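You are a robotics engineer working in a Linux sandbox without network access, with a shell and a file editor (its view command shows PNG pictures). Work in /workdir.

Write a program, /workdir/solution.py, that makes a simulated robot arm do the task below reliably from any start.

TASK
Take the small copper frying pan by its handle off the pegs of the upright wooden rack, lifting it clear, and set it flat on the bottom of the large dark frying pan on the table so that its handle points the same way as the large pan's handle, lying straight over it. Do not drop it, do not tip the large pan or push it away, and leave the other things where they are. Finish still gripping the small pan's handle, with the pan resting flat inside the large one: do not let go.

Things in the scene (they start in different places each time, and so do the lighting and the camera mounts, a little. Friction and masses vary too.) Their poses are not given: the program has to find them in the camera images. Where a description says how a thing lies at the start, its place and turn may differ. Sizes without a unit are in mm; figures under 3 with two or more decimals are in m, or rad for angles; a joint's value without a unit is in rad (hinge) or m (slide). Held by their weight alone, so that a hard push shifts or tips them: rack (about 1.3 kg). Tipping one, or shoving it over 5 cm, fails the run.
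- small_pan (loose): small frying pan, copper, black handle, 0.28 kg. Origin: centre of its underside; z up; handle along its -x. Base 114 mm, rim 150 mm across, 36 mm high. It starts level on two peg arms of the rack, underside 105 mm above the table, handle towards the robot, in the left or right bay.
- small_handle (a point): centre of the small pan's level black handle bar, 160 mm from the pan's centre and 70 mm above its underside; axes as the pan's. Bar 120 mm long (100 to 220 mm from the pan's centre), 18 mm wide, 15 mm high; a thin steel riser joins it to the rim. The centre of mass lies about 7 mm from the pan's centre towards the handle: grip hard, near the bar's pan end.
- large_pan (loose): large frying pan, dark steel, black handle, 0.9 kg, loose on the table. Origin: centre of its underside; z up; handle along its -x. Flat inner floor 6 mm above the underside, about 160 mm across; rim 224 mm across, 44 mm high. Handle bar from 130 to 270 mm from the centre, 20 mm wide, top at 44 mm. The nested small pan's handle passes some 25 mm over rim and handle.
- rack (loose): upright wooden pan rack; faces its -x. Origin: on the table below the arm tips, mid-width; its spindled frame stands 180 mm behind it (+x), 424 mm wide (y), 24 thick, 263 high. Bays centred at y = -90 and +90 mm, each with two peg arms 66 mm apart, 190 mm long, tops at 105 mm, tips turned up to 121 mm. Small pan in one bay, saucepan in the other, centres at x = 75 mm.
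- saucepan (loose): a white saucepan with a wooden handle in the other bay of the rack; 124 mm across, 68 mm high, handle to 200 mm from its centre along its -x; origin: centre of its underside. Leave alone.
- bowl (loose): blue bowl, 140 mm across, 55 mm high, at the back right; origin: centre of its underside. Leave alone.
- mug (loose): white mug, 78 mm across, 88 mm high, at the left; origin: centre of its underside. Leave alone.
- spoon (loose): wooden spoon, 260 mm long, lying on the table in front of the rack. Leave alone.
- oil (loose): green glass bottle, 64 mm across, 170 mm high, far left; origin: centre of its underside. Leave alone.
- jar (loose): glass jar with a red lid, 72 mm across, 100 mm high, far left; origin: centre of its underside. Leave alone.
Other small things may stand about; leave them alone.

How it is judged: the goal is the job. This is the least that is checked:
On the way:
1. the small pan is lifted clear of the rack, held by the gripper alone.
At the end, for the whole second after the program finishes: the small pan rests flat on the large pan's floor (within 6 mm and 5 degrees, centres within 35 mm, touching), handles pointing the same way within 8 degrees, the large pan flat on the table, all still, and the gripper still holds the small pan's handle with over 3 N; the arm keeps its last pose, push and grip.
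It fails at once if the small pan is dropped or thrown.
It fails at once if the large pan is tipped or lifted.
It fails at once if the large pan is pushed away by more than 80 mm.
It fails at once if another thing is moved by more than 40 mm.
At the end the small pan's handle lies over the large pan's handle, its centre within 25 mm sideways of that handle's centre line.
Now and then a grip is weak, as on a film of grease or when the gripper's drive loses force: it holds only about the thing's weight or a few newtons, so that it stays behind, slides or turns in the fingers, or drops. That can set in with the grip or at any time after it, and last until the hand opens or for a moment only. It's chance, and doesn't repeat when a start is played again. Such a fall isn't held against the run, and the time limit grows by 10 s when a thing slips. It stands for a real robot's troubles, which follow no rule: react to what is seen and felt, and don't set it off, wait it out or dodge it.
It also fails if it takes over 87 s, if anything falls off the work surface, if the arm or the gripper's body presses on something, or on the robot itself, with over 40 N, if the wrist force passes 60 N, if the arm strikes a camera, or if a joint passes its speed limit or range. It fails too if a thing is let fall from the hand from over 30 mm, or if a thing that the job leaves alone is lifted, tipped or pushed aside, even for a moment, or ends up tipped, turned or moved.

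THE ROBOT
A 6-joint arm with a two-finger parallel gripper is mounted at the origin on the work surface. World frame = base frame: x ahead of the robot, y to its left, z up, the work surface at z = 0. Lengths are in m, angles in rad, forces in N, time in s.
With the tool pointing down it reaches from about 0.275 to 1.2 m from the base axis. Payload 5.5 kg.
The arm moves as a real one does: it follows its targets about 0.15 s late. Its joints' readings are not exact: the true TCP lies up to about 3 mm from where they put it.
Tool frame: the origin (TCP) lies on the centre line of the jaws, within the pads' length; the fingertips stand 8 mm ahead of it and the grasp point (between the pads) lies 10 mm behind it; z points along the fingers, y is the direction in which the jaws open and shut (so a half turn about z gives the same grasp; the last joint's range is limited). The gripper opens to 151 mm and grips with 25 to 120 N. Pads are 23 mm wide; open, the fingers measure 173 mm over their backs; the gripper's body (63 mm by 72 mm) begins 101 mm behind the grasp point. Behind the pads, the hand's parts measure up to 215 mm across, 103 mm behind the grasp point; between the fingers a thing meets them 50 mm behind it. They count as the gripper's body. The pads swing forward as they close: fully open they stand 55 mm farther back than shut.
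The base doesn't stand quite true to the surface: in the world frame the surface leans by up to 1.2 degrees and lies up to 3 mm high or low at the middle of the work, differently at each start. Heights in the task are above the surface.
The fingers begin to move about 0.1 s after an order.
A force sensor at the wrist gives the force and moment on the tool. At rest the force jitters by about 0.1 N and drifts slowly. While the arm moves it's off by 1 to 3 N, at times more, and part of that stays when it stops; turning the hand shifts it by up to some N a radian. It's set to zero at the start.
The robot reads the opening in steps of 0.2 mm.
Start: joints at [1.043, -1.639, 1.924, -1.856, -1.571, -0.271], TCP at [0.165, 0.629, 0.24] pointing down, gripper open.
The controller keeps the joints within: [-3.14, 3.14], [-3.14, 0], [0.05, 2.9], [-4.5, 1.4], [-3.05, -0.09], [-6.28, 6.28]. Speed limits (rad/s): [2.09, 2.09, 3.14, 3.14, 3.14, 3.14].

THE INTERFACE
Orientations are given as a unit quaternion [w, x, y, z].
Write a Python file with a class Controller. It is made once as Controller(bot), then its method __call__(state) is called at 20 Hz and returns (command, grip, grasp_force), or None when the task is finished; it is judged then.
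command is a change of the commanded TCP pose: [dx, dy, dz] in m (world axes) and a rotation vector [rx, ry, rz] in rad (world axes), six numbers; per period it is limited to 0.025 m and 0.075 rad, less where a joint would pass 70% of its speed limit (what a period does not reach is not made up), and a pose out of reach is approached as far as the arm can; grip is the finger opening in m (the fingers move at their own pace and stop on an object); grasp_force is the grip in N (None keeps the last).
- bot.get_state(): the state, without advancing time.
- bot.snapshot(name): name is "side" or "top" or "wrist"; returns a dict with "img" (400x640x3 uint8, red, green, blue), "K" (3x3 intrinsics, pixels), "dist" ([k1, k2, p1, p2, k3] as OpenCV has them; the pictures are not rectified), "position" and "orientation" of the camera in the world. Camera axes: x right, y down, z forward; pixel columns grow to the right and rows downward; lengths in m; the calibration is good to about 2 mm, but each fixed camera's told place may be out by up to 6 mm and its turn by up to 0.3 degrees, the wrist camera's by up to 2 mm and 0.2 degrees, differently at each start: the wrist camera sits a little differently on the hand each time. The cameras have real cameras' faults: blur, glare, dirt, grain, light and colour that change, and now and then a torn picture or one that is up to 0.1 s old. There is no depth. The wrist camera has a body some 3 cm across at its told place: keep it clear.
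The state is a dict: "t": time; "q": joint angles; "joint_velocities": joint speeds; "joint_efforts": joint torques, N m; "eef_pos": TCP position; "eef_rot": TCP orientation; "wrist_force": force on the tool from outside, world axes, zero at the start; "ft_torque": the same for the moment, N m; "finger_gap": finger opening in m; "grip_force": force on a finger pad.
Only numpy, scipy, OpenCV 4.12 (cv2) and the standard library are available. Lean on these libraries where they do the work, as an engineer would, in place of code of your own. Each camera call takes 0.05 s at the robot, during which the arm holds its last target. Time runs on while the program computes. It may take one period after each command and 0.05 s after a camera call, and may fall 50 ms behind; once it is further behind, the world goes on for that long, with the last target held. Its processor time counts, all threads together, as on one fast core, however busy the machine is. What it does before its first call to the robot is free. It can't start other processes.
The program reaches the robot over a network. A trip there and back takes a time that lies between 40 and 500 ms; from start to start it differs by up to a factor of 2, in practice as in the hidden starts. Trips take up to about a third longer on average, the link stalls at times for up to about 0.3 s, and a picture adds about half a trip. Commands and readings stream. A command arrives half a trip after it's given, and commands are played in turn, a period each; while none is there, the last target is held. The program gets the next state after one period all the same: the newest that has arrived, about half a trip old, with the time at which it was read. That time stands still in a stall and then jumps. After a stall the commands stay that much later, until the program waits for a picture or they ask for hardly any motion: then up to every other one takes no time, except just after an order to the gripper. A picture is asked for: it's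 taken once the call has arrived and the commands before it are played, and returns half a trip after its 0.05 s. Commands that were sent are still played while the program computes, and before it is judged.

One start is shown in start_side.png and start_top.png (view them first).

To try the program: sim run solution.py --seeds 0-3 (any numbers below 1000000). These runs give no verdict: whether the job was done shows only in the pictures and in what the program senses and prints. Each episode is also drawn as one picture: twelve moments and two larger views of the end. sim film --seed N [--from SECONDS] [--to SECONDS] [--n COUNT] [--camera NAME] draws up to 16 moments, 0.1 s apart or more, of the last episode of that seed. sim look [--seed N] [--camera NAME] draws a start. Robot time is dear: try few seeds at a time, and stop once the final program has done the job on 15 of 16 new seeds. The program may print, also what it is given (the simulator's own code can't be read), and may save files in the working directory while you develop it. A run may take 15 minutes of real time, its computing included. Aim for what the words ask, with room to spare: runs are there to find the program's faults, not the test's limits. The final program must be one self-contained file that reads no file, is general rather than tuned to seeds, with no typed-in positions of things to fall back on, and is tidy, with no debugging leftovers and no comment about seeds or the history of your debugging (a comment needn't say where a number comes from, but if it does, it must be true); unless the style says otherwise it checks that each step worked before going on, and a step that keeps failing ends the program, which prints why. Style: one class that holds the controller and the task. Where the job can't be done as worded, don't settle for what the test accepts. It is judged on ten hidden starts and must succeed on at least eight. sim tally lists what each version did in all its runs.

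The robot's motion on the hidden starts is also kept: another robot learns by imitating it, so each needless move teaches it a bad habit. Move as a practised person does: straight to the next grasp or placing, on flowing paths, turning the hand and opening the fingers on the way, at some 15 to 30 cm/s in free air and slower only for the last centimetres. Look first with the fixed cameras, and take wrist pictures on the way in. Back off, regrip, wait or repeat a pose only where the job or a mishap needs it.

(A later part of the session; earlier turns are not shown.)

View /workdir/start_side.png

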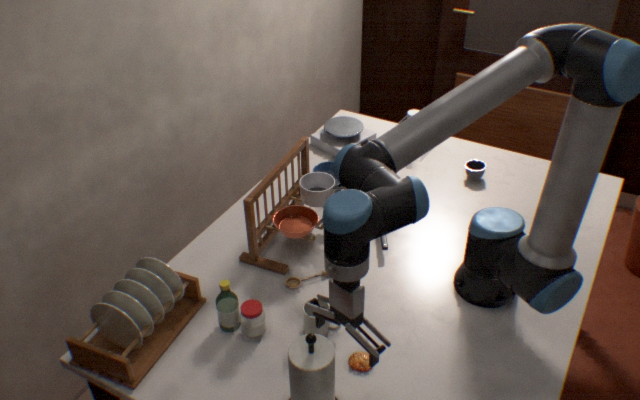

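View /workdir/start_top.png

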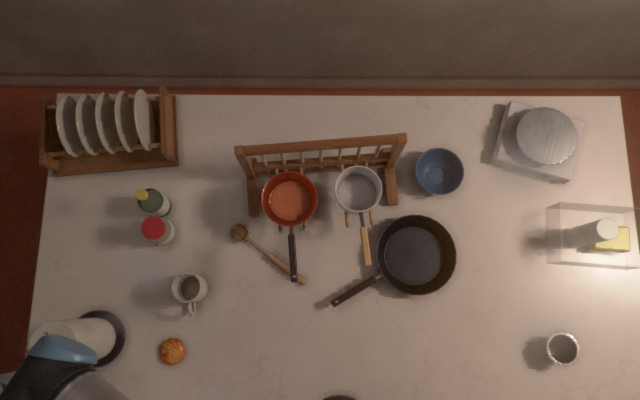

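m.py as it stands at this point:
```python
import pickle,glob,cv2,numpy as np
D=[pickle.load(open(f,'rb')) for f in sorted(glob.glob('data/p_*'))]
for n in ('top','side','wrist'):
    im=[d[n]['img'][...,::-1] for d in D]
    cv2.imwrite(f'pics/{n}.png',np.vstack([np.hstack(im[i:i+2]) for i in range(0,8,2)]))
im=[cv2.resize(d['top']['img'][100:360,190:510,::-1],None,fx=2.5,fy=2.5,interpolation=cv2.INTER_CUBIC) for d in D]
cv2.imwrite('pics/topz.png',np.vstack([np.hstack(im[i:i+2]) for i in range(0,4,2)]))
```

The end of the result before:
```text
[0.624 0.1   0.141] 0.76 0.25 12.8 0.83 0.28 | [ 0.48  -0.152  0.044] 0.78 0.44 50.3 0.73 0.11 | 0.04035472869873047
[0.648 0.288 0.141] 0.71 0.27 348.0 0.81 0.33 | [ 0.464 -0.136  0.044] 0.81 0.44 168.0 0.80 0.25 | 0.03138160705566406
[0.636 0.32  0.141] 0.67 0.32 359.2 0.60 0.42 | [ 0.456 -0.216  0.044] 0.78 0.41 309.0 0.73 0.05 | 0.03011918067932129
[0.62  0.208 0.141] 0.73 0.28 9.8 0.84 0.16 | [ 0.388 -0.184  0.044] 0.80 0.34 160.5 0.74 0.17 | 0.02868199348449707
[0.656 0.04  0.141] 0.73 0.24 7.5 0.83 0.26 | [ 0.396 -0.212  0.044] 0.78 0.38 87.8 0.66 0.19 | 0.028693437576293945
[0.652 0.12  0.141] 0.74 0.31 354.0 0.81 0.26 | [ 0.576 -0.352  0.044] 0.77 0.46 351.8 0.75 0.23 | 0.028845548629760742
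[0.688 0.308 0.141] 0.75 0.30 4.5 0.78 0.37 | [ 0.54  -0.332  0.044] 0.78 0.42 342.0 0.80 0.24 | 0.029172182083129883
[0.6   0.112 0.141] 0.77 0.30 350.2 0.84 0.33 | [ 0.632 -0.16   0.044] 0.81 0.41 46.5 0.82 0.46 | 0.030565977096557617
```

```bash
cd /workdir; (sed '/__main__/,$d' v0.py; cat <<'E'
import pickle,time
class Controller:
    def __init__(s,bot):
        s.bot=bot; s.g=s.run(); s.grip=.15
    def __call__(s,st):
        s.st=st; c=next(s.g,None)
        return None if c is None else (c,s.grip,120)
    def move(s,p,R,T):
        p0,R0=s.p,s.R; w=(R*R0.inv()).as_rotvec(); n=int(T*20); u=np.linspace(0,1,n+1); u=u**3*(10-15*u+6*u*u)
        for du in np.diff(u): yield np.r_[(p-p0)*du,w*du]
        s.p,s.R=p,R
    def run(s):
        s.p=s.st['eef_pos'];s.R=rot(s.st['eef_rot'])
        d={'top':s.bot.snapshot('top')}
        (c,_,_,y),L=detect(prep(d['top'])); print(c,y,L)
        g=c-0.118*np.array([np.cos(y[0]),np.sin(y[0]),0]); g[2]=.25
        R=Rot.from_euler('z',y[0])*Rot.from_euler('x',np.pi)
        s.grip=.06
        yield from s.move(g,R,2.5)
        for i in range(4): yield np.zeros(6)
        d['wrist']=s.bot.snapshot('wrist'); d['state']=s.bot.get_state()
        d['side']=s.bot.snapshot('side')
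        print(g,d['state']['eef_pos'],d['state']['finger_gap'],d['state']['wrist_force'],d['state']['ft_torque'])
        pickle.dump(d,open('data/h_%d.pkl'%time.time_ns(),'wb'))
E
) > probe2.py; sim run probe2.py --seeds 8-13
cat > m.py <<'E'
import pickle,glob,cv2,numpy as np
D=[pickle.load(open(f,'rb')) for f in sorted(glob.glob('data/h_*'))]
for n in ('side','wrist'):
    im=[d[n]['img'][...,::-1] for d in D]
    cv2.imwrite(f'pics/{n}.png',np.vstack([np.hstack(im[i:i+2]) for i in range(0,6,2)]))
im=[cv2.resize(d['wrist']['img'][60:310,230:410,::-1],None,fx=3,fy=3,interpolation=cv2.INTER_CUBIC) for d in D]
cv2.imwrite('pics/z.png',np.vstack([np.hstack(im[i:i+3]) for i in range(0,6,3)]))
E
python3 m.py; ls pics
```

View /workdir/pics/wrist.png

View /workdir/pics/z.png

View /workdir/pics/side.png

```text
seed 8: ran (5.09 s)
  peaks (forces smoothed over 0.04 s; joint_speed as a share of its limit): {'wrist_N': 3.44, 'joint_speed': 0.48}
  printed:
    [0.712 0.068 0.141] (np.float64(0.10471975511965978), np.float32(0.8210056), np.float32(0.29883906)) (array([ 0.424, -0.168,  0.044]), 0.8306679725646973, np.float32(0.45999628), (np.float64(2.3300145514124297), np.float32(0.6523448), np.float32(0.054633066)))
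    [0.59464642 0.05566564 0.25      ] [0.58759602 0.06502795 0.2497638 ] 0.059994 [-0.57845901  2.4905184  -0.15292557] [-0.03142158 -0.02008411 -0.03040101]
seed 9: ran (5.23 s)
  peaks (forces smoothed over 0.04 s; joint_speed as a share of its limit): {'wrist_N': 1.77, 'joint_speed': 0.53}
  printed:
    [0.652 0.004 0.141] (np.float64(0.1308996938995747), np.float32(0.84095013), np.float32(0.25733897)) (array([ 0.52 , -0.324,  0.044]), 0.8074432015419006, np.float32(0.3391707), (np.float64(5.249077725372946), np.float32(0.7397019), np.float32(0.14220133)))
    [ 0.53500951 -0.01140209  0.25      ] [0.52493013 0.00613471 0.24971912] 0.059994 [-1.1415813  -0.8287849  -0.52315648] [-0.02008208 -0.02538362  0.03497974]
seed 10: stopped at 1.01 s: the force at the wrist passed 60 N (1.01 s)
  peaks (forces smoothed over 0.04 s; joint_speed as a share of its limit): {'wrist_N': 60.45, 'joint_speed': 0.07}
  printed:
    [0.732 0.22  0.141] (np.float64(0.039269908169872414), np.float32(0.77781665), np.float32(0.35966668)) (array([ 0.492, -0.216,  0.044]), 0.755035400390625, np.float32(0.43935677), (np.float64(4.76474885794452), np.float32(0.72062135), np.float32(0.25307414)))
seed 11: ran (5.05 s)
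  peaks (forces smoothed over 0.04 s; joint_speed as a share of its limit): {'wrist_N': 1.42, 'joint_speed': 0.51}
  printed:
    [0.676 0.004 0.141] (np.float64(6.270095337789629), np.float32(0.79844916), np.float32(0.26810113)) (array([ 0.484, -0.344,  0.044]), 0.750985860824585, np.float32(0.36977983), (np.float64(0.8901179185171081), np.float32(0.42429549), np.float32(0.13101822)))
    [0.55801011 0.00554457 0.25      ] [0.54785264 0.0216628  0.24970645] 0.059994 [-0.7354938   0.56662893 -0.09537901] [-0.01339736 -0.02606883  0.00062596]
seed 12: ran (4.93 s)
  peaks (forces smoothed over 0.04 s; joint_speed as a share of its limit): {'wrist_N': 0.86, 'joint_speed': 0.29}
  printed:
    [0.624 0.312 0.141] (np.float64(6.191555521449884), np.float32(0.8405825), np.float32(0.28792268)) (array([ 0.472, -0.28 ,  0.044]), 0.8349061012268066, np.float32(0.3551141), (np.float64(3.1285026841998356), np.float32(0.8246237), np.float32(0.02997398)))
    [0.50649502 0.32279719 0.25      ] [0.506482   0.32282674 0.25000317] 0.059994 [0.20213683 0.58075427 0.08194566] [-0.03457516 -0.01149535  0.00399939]
seed 13: stopped at 1.03 s: the force at the wrist passed 60 N (1.03 s)
  peaks (forces smoothed over 0.04 s; joint_speed as a share of its limit): {'wrist_N': 60.08, 'joint_speed': 0.1}
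  printed:
    [0.724 0.212 0.141] (np.float64(0.15707963267948966), np.float32(0.8182196), np.float32(0.19310945)) (array([ 0.56 , -0.16 ,  0.044]), 0.809057354927063, np.float32(0.37739563), (np.float64(0.5497787143782138), np.float32(0.63743114), np.float32(0.14112592)))
seed 8 drawn, picture: /workdir/pics/film_14_8.png
seed 9 drawn, picture: /workdir/pics/film_14_9.png
seed 10 drawn, picture: /workdir/pics/film_14_10.png
seed 11 drawn, picture: /workdir/pics/film_14_11.png
seed 12 drawn, picture: /workdir/pics/film_14_12.png
seed 13 drawn, picture: /workdir/pics/film_14_13.png
6 run
film_14_10.png
film_14_11.png
film_14_12.png
film_14_13.png
film_14_8.png
film_14_9.png
side.png
top.png
topz.png
wrist.png
Traceback (most recent call last):
  File "/workdir/m.py", line 5, in <module>
    cv2.imwrite(f'pics/{n}.png',np.vstack([np.hstack(im[i:i+2]) for i in range(0,6,2)]))
                                           ~~~~~~~~~^^^^^^^^^^^
ValueError: need at least one array to concatenate
```

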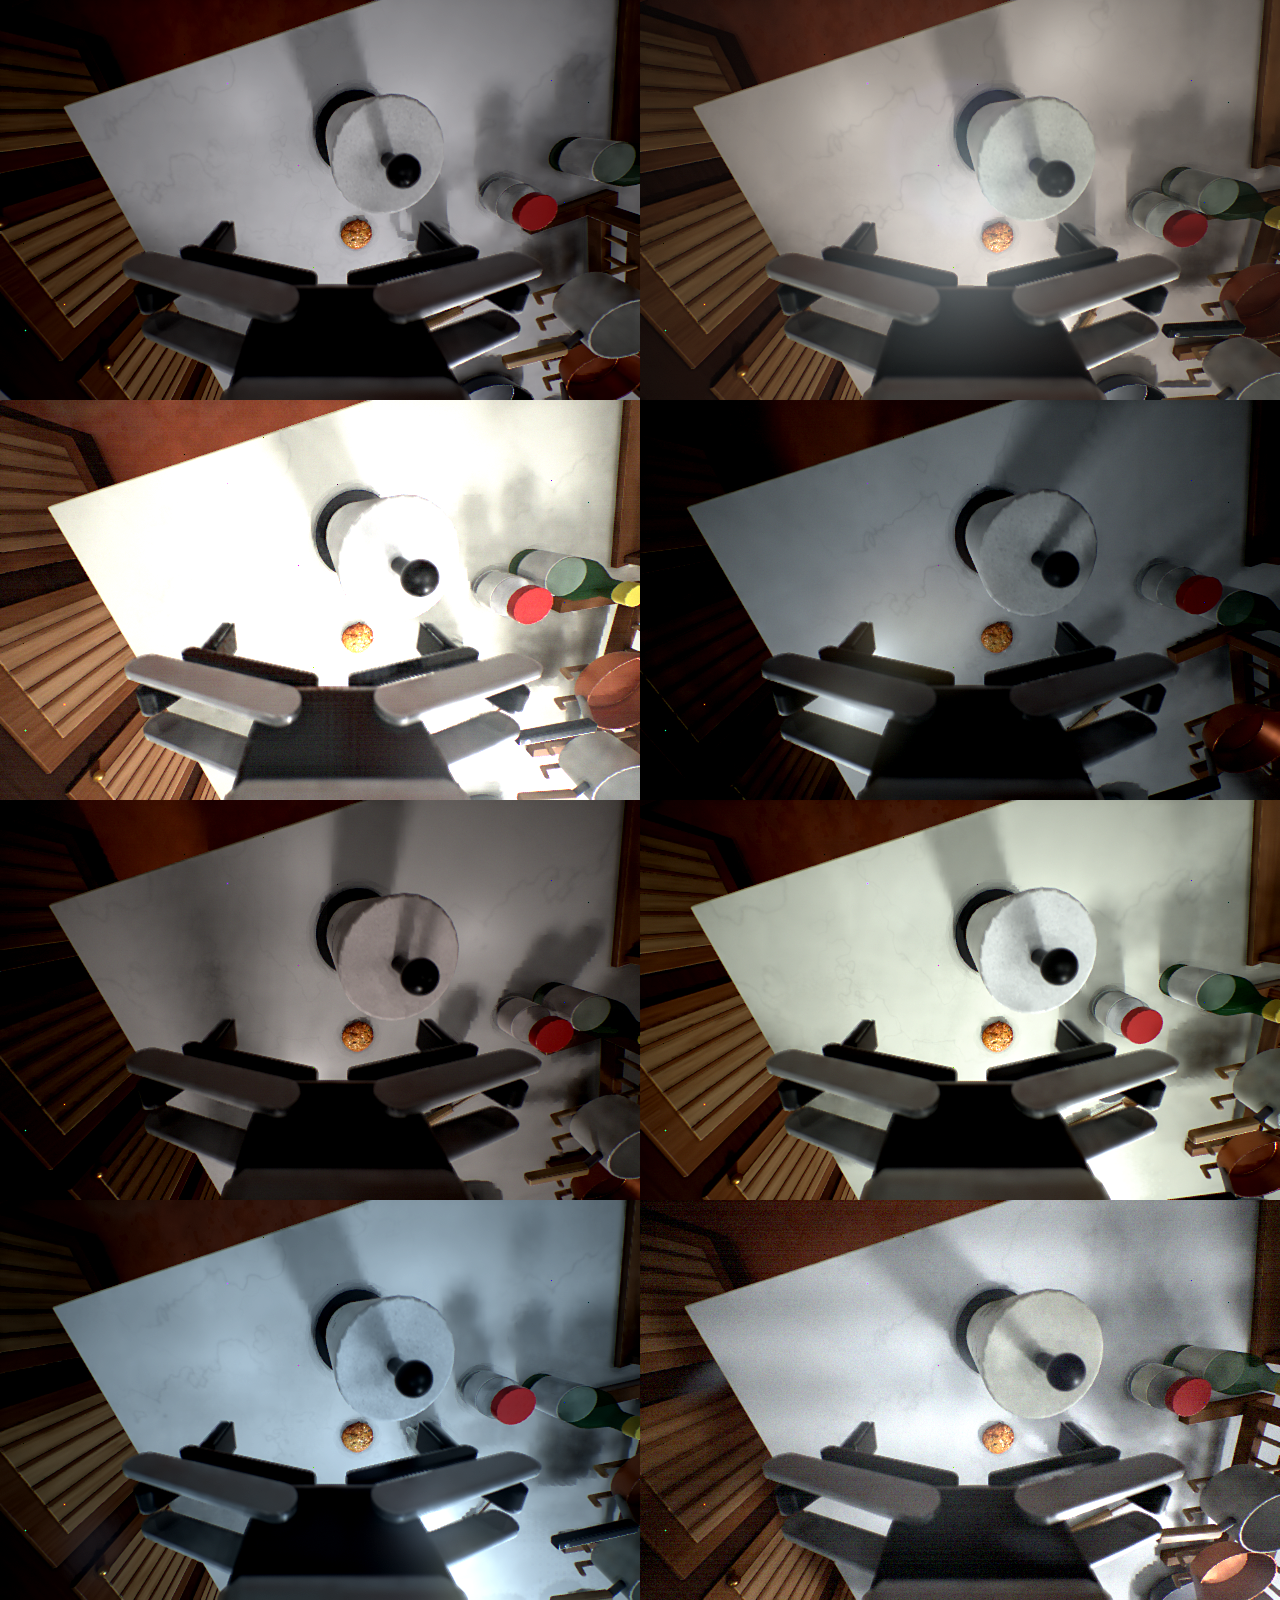

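```text
The path /workdir/pics/z.png does not exist. Please provide a valid path.
```

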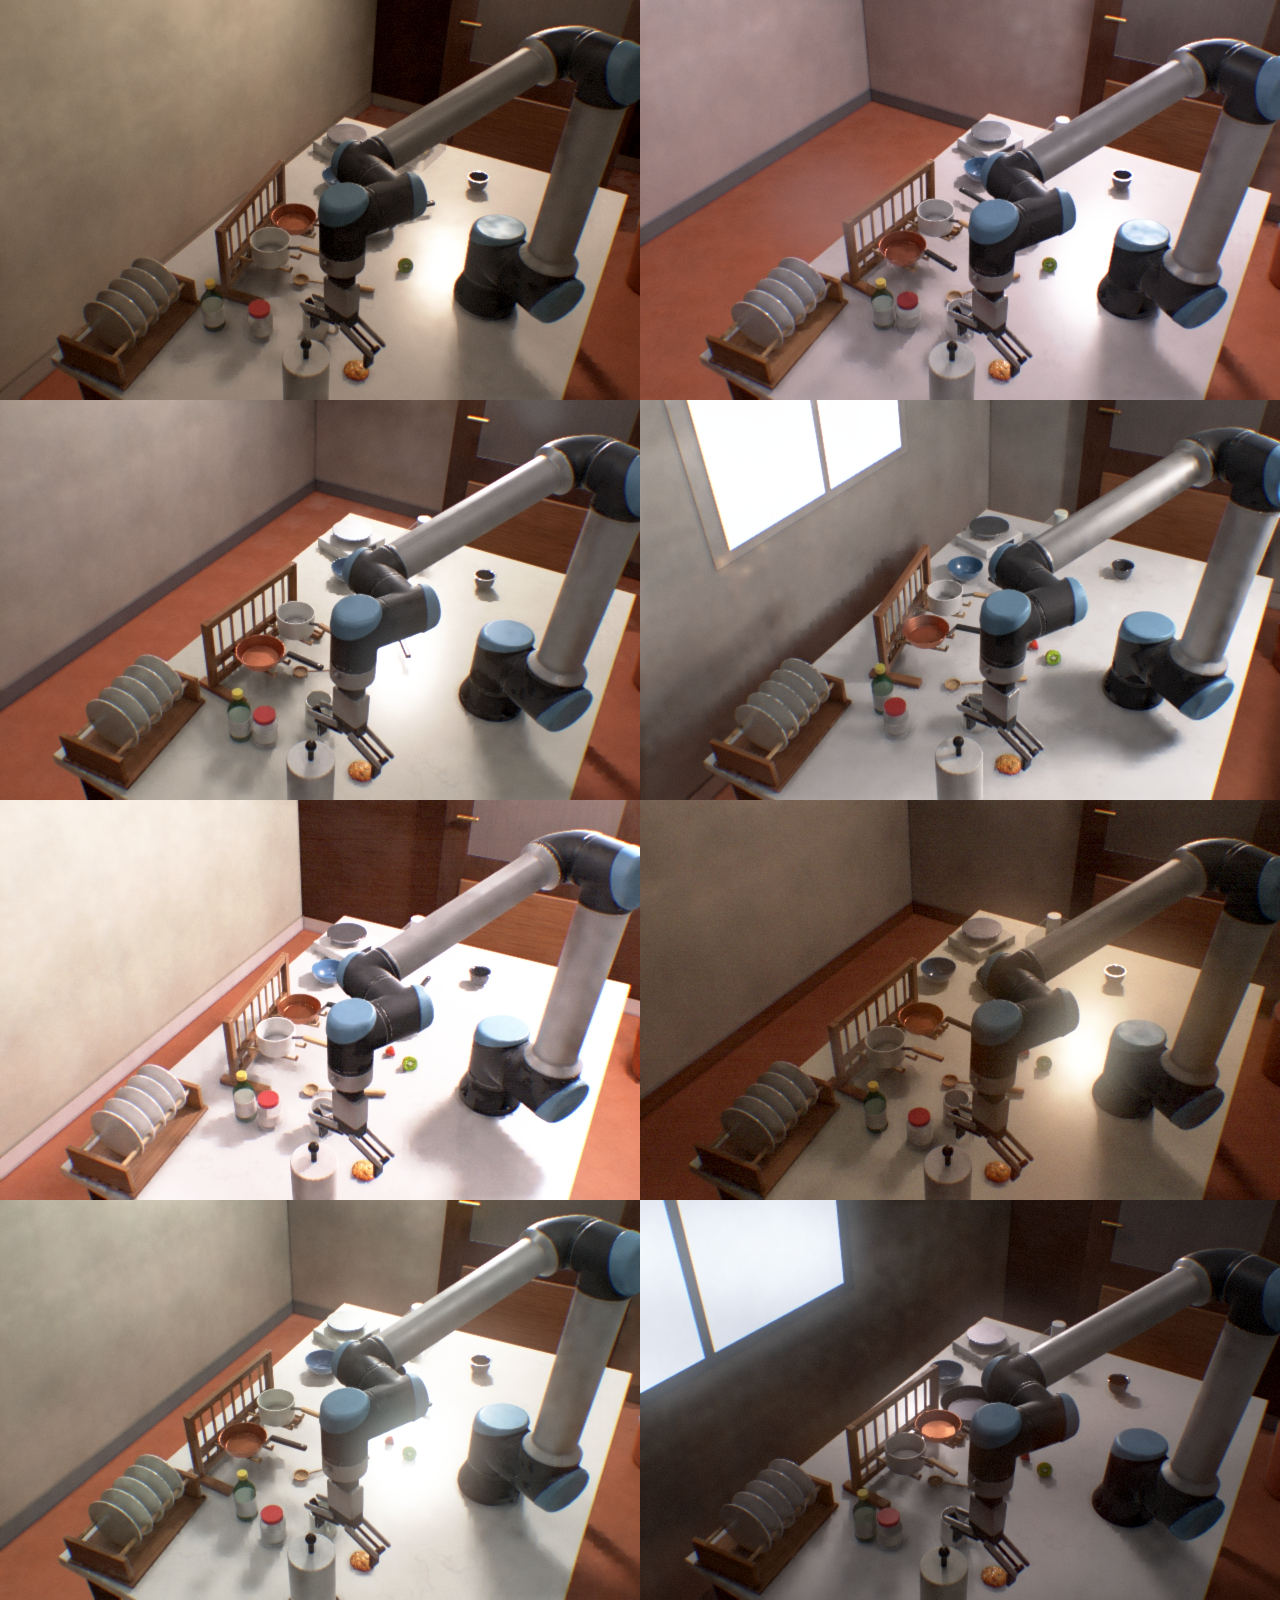

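```bash
cd /workdir; cat > m.py <<'E'
import pickle,glob,cv2,numpy as np
D=[pickle.load(open(f,'rb')) for f in sorted(glob.glob('data/h_*'))]
im=[d[n]['img'][...,::-1] for d in D for n in ('wrist','side')]
cv2.imwrite(f'pics/wrist.png',np.vstack([np.hstack(im[i:i+2]) for i in range(0,8,2)]))
im=[cv2.resize(d['wrist']['img'][60:310,230:410,::-1],None,fx=2.7,fy=2.7,interpolation=cv2.INTER_CUBIC) for d in D]
cv2.imwrite('pics/z.png',np.hstack(im))
E
python3 m.py; sim film --seed 10 --from 0.4 --to 1.1 --n 6 --camera wrist
```

View /workdir/pics/film_14_10.png

View /workdir/pics/wrist.png

View /workdir/pics/z.png

```text
picture: /workdir/pics/part_0_10.png
```

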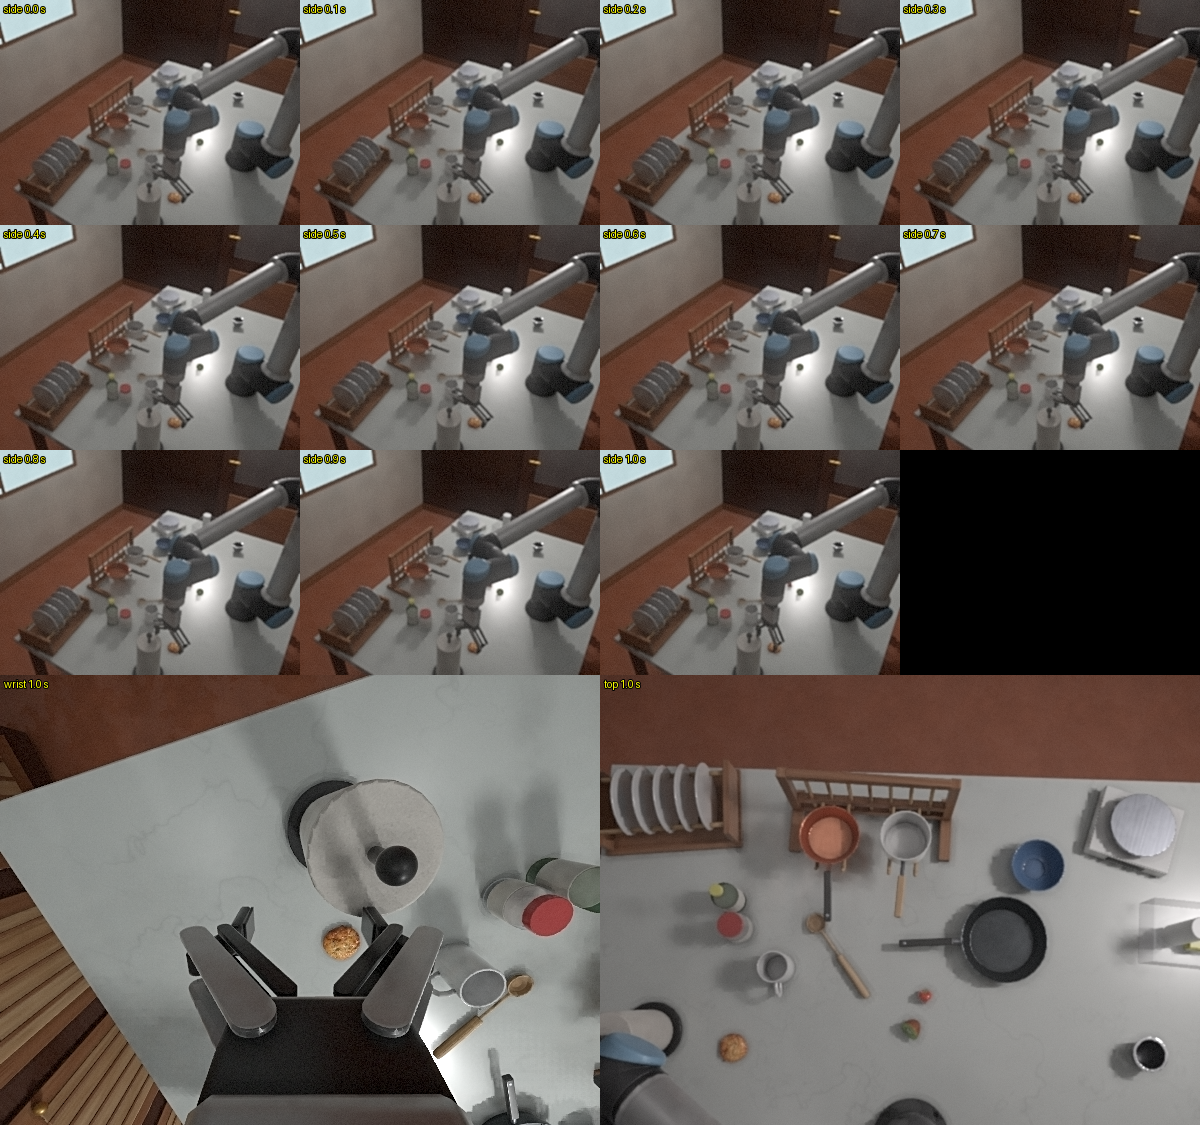

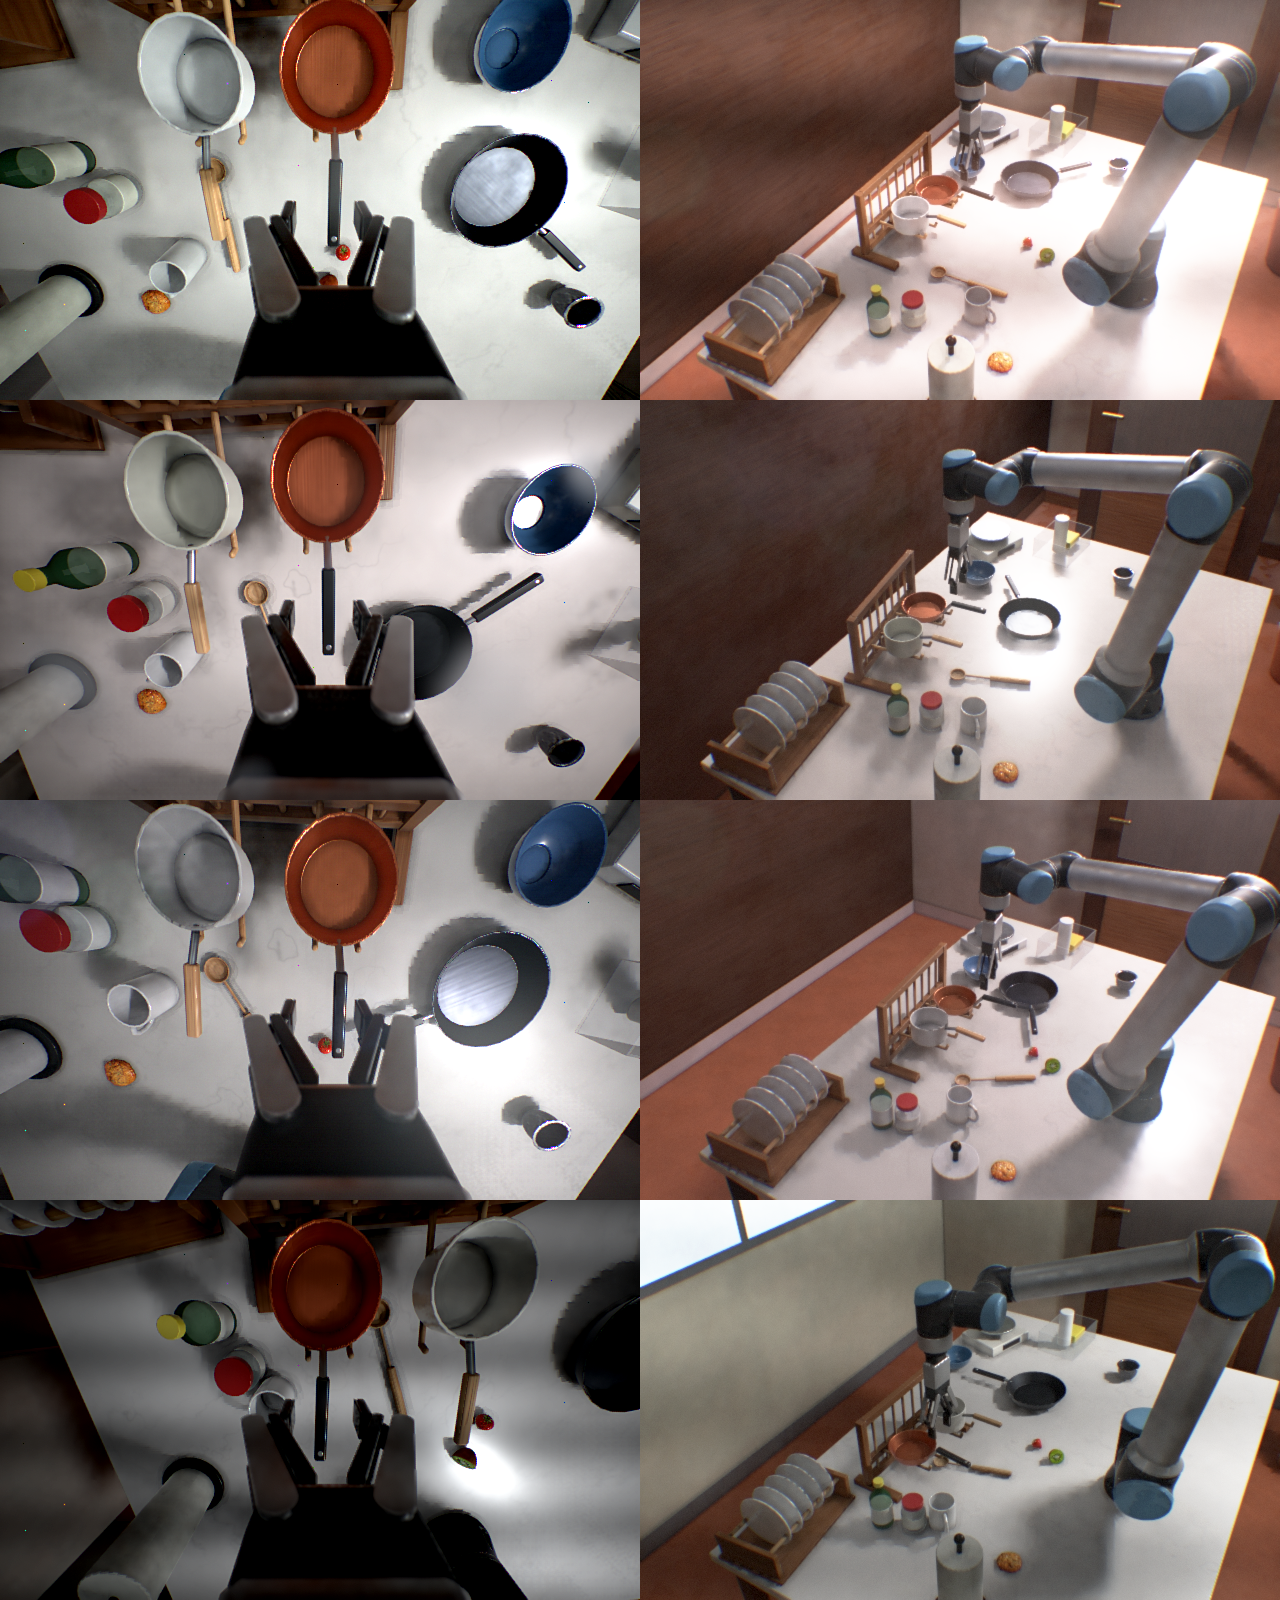

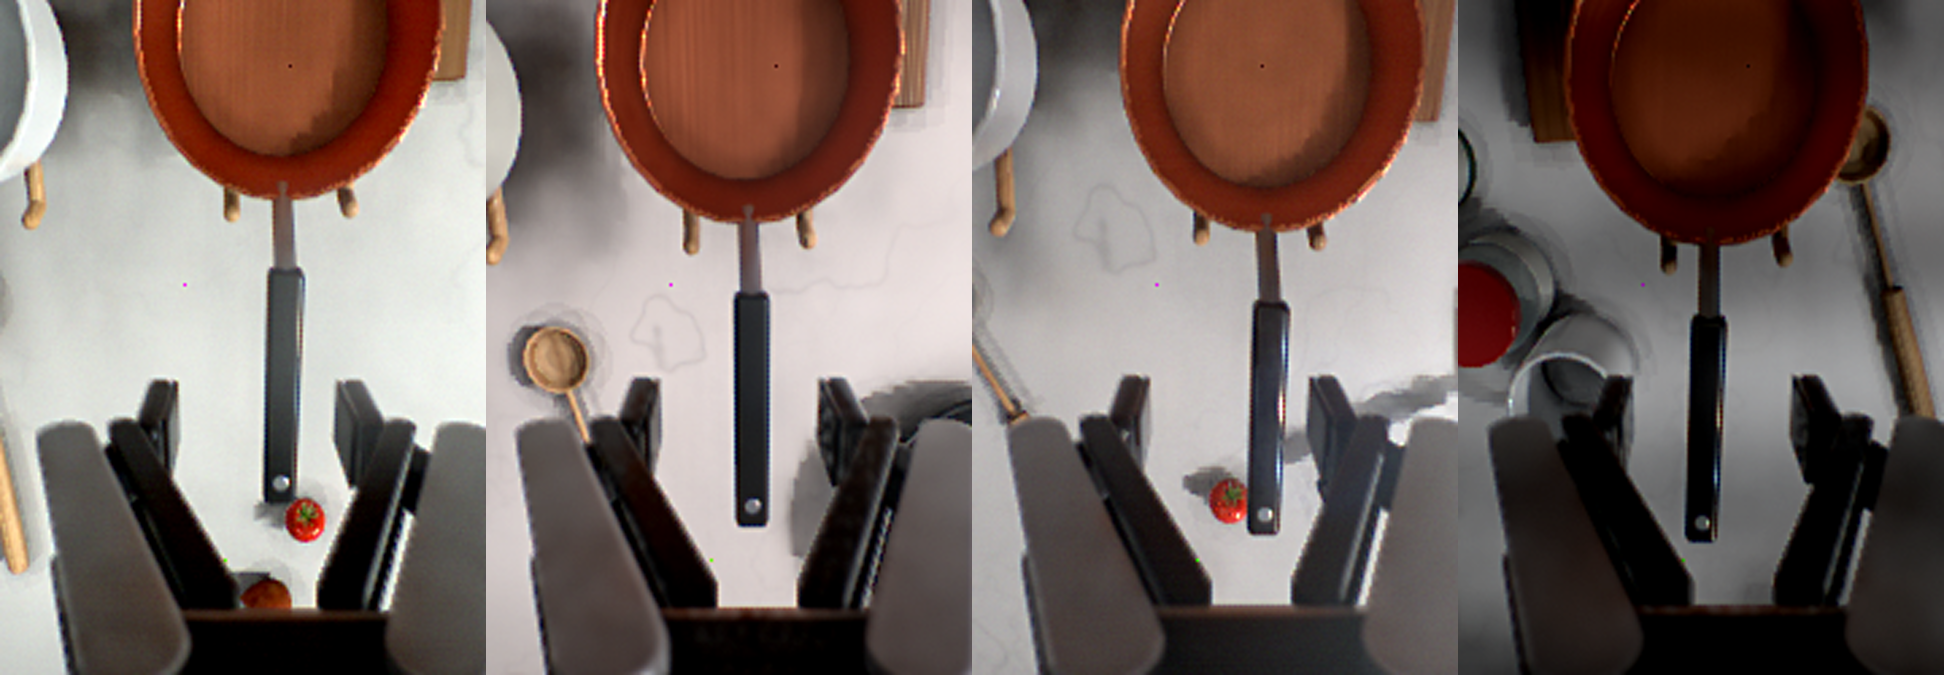

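```bash
cd /workdir; time sim look --seed 100 --camera top; for s in $(seq 101 129); do sim look --seed $s --camera top; done | tail -2; ls pics
```

```text
picture: /workdir/pics/look_1.png
picture: /workdir/pics/look_29.png
picture: /workdir/pics/look_30.png
film_14_10.png
film_14_11.png
film_14_12.png
film_14_13.png
film_14_8.png
film_14_9.png
look_1.png
look_10.png
look_11.png
look_12.png
look_13.png
look_14.png
look_15.png
look_16.png
look_17.png
look_18.png
look_19.png
look_2.png
look_20.png
look_21.png
look_22.png
look_23.png
look_24.png
look_25.png
look_26.png
look_27.png
look_28.png
look_29.png
look_3.png
look_30.png
look_4.png
look_5.png
look_6.png
look_7.png
look_8.png
look_9.png
part_0_10.png
side.png
top.png
topz.png
wrist.png
z.png

real	0m2.595s
user	0m0.024s
sys	0m0.008s
```

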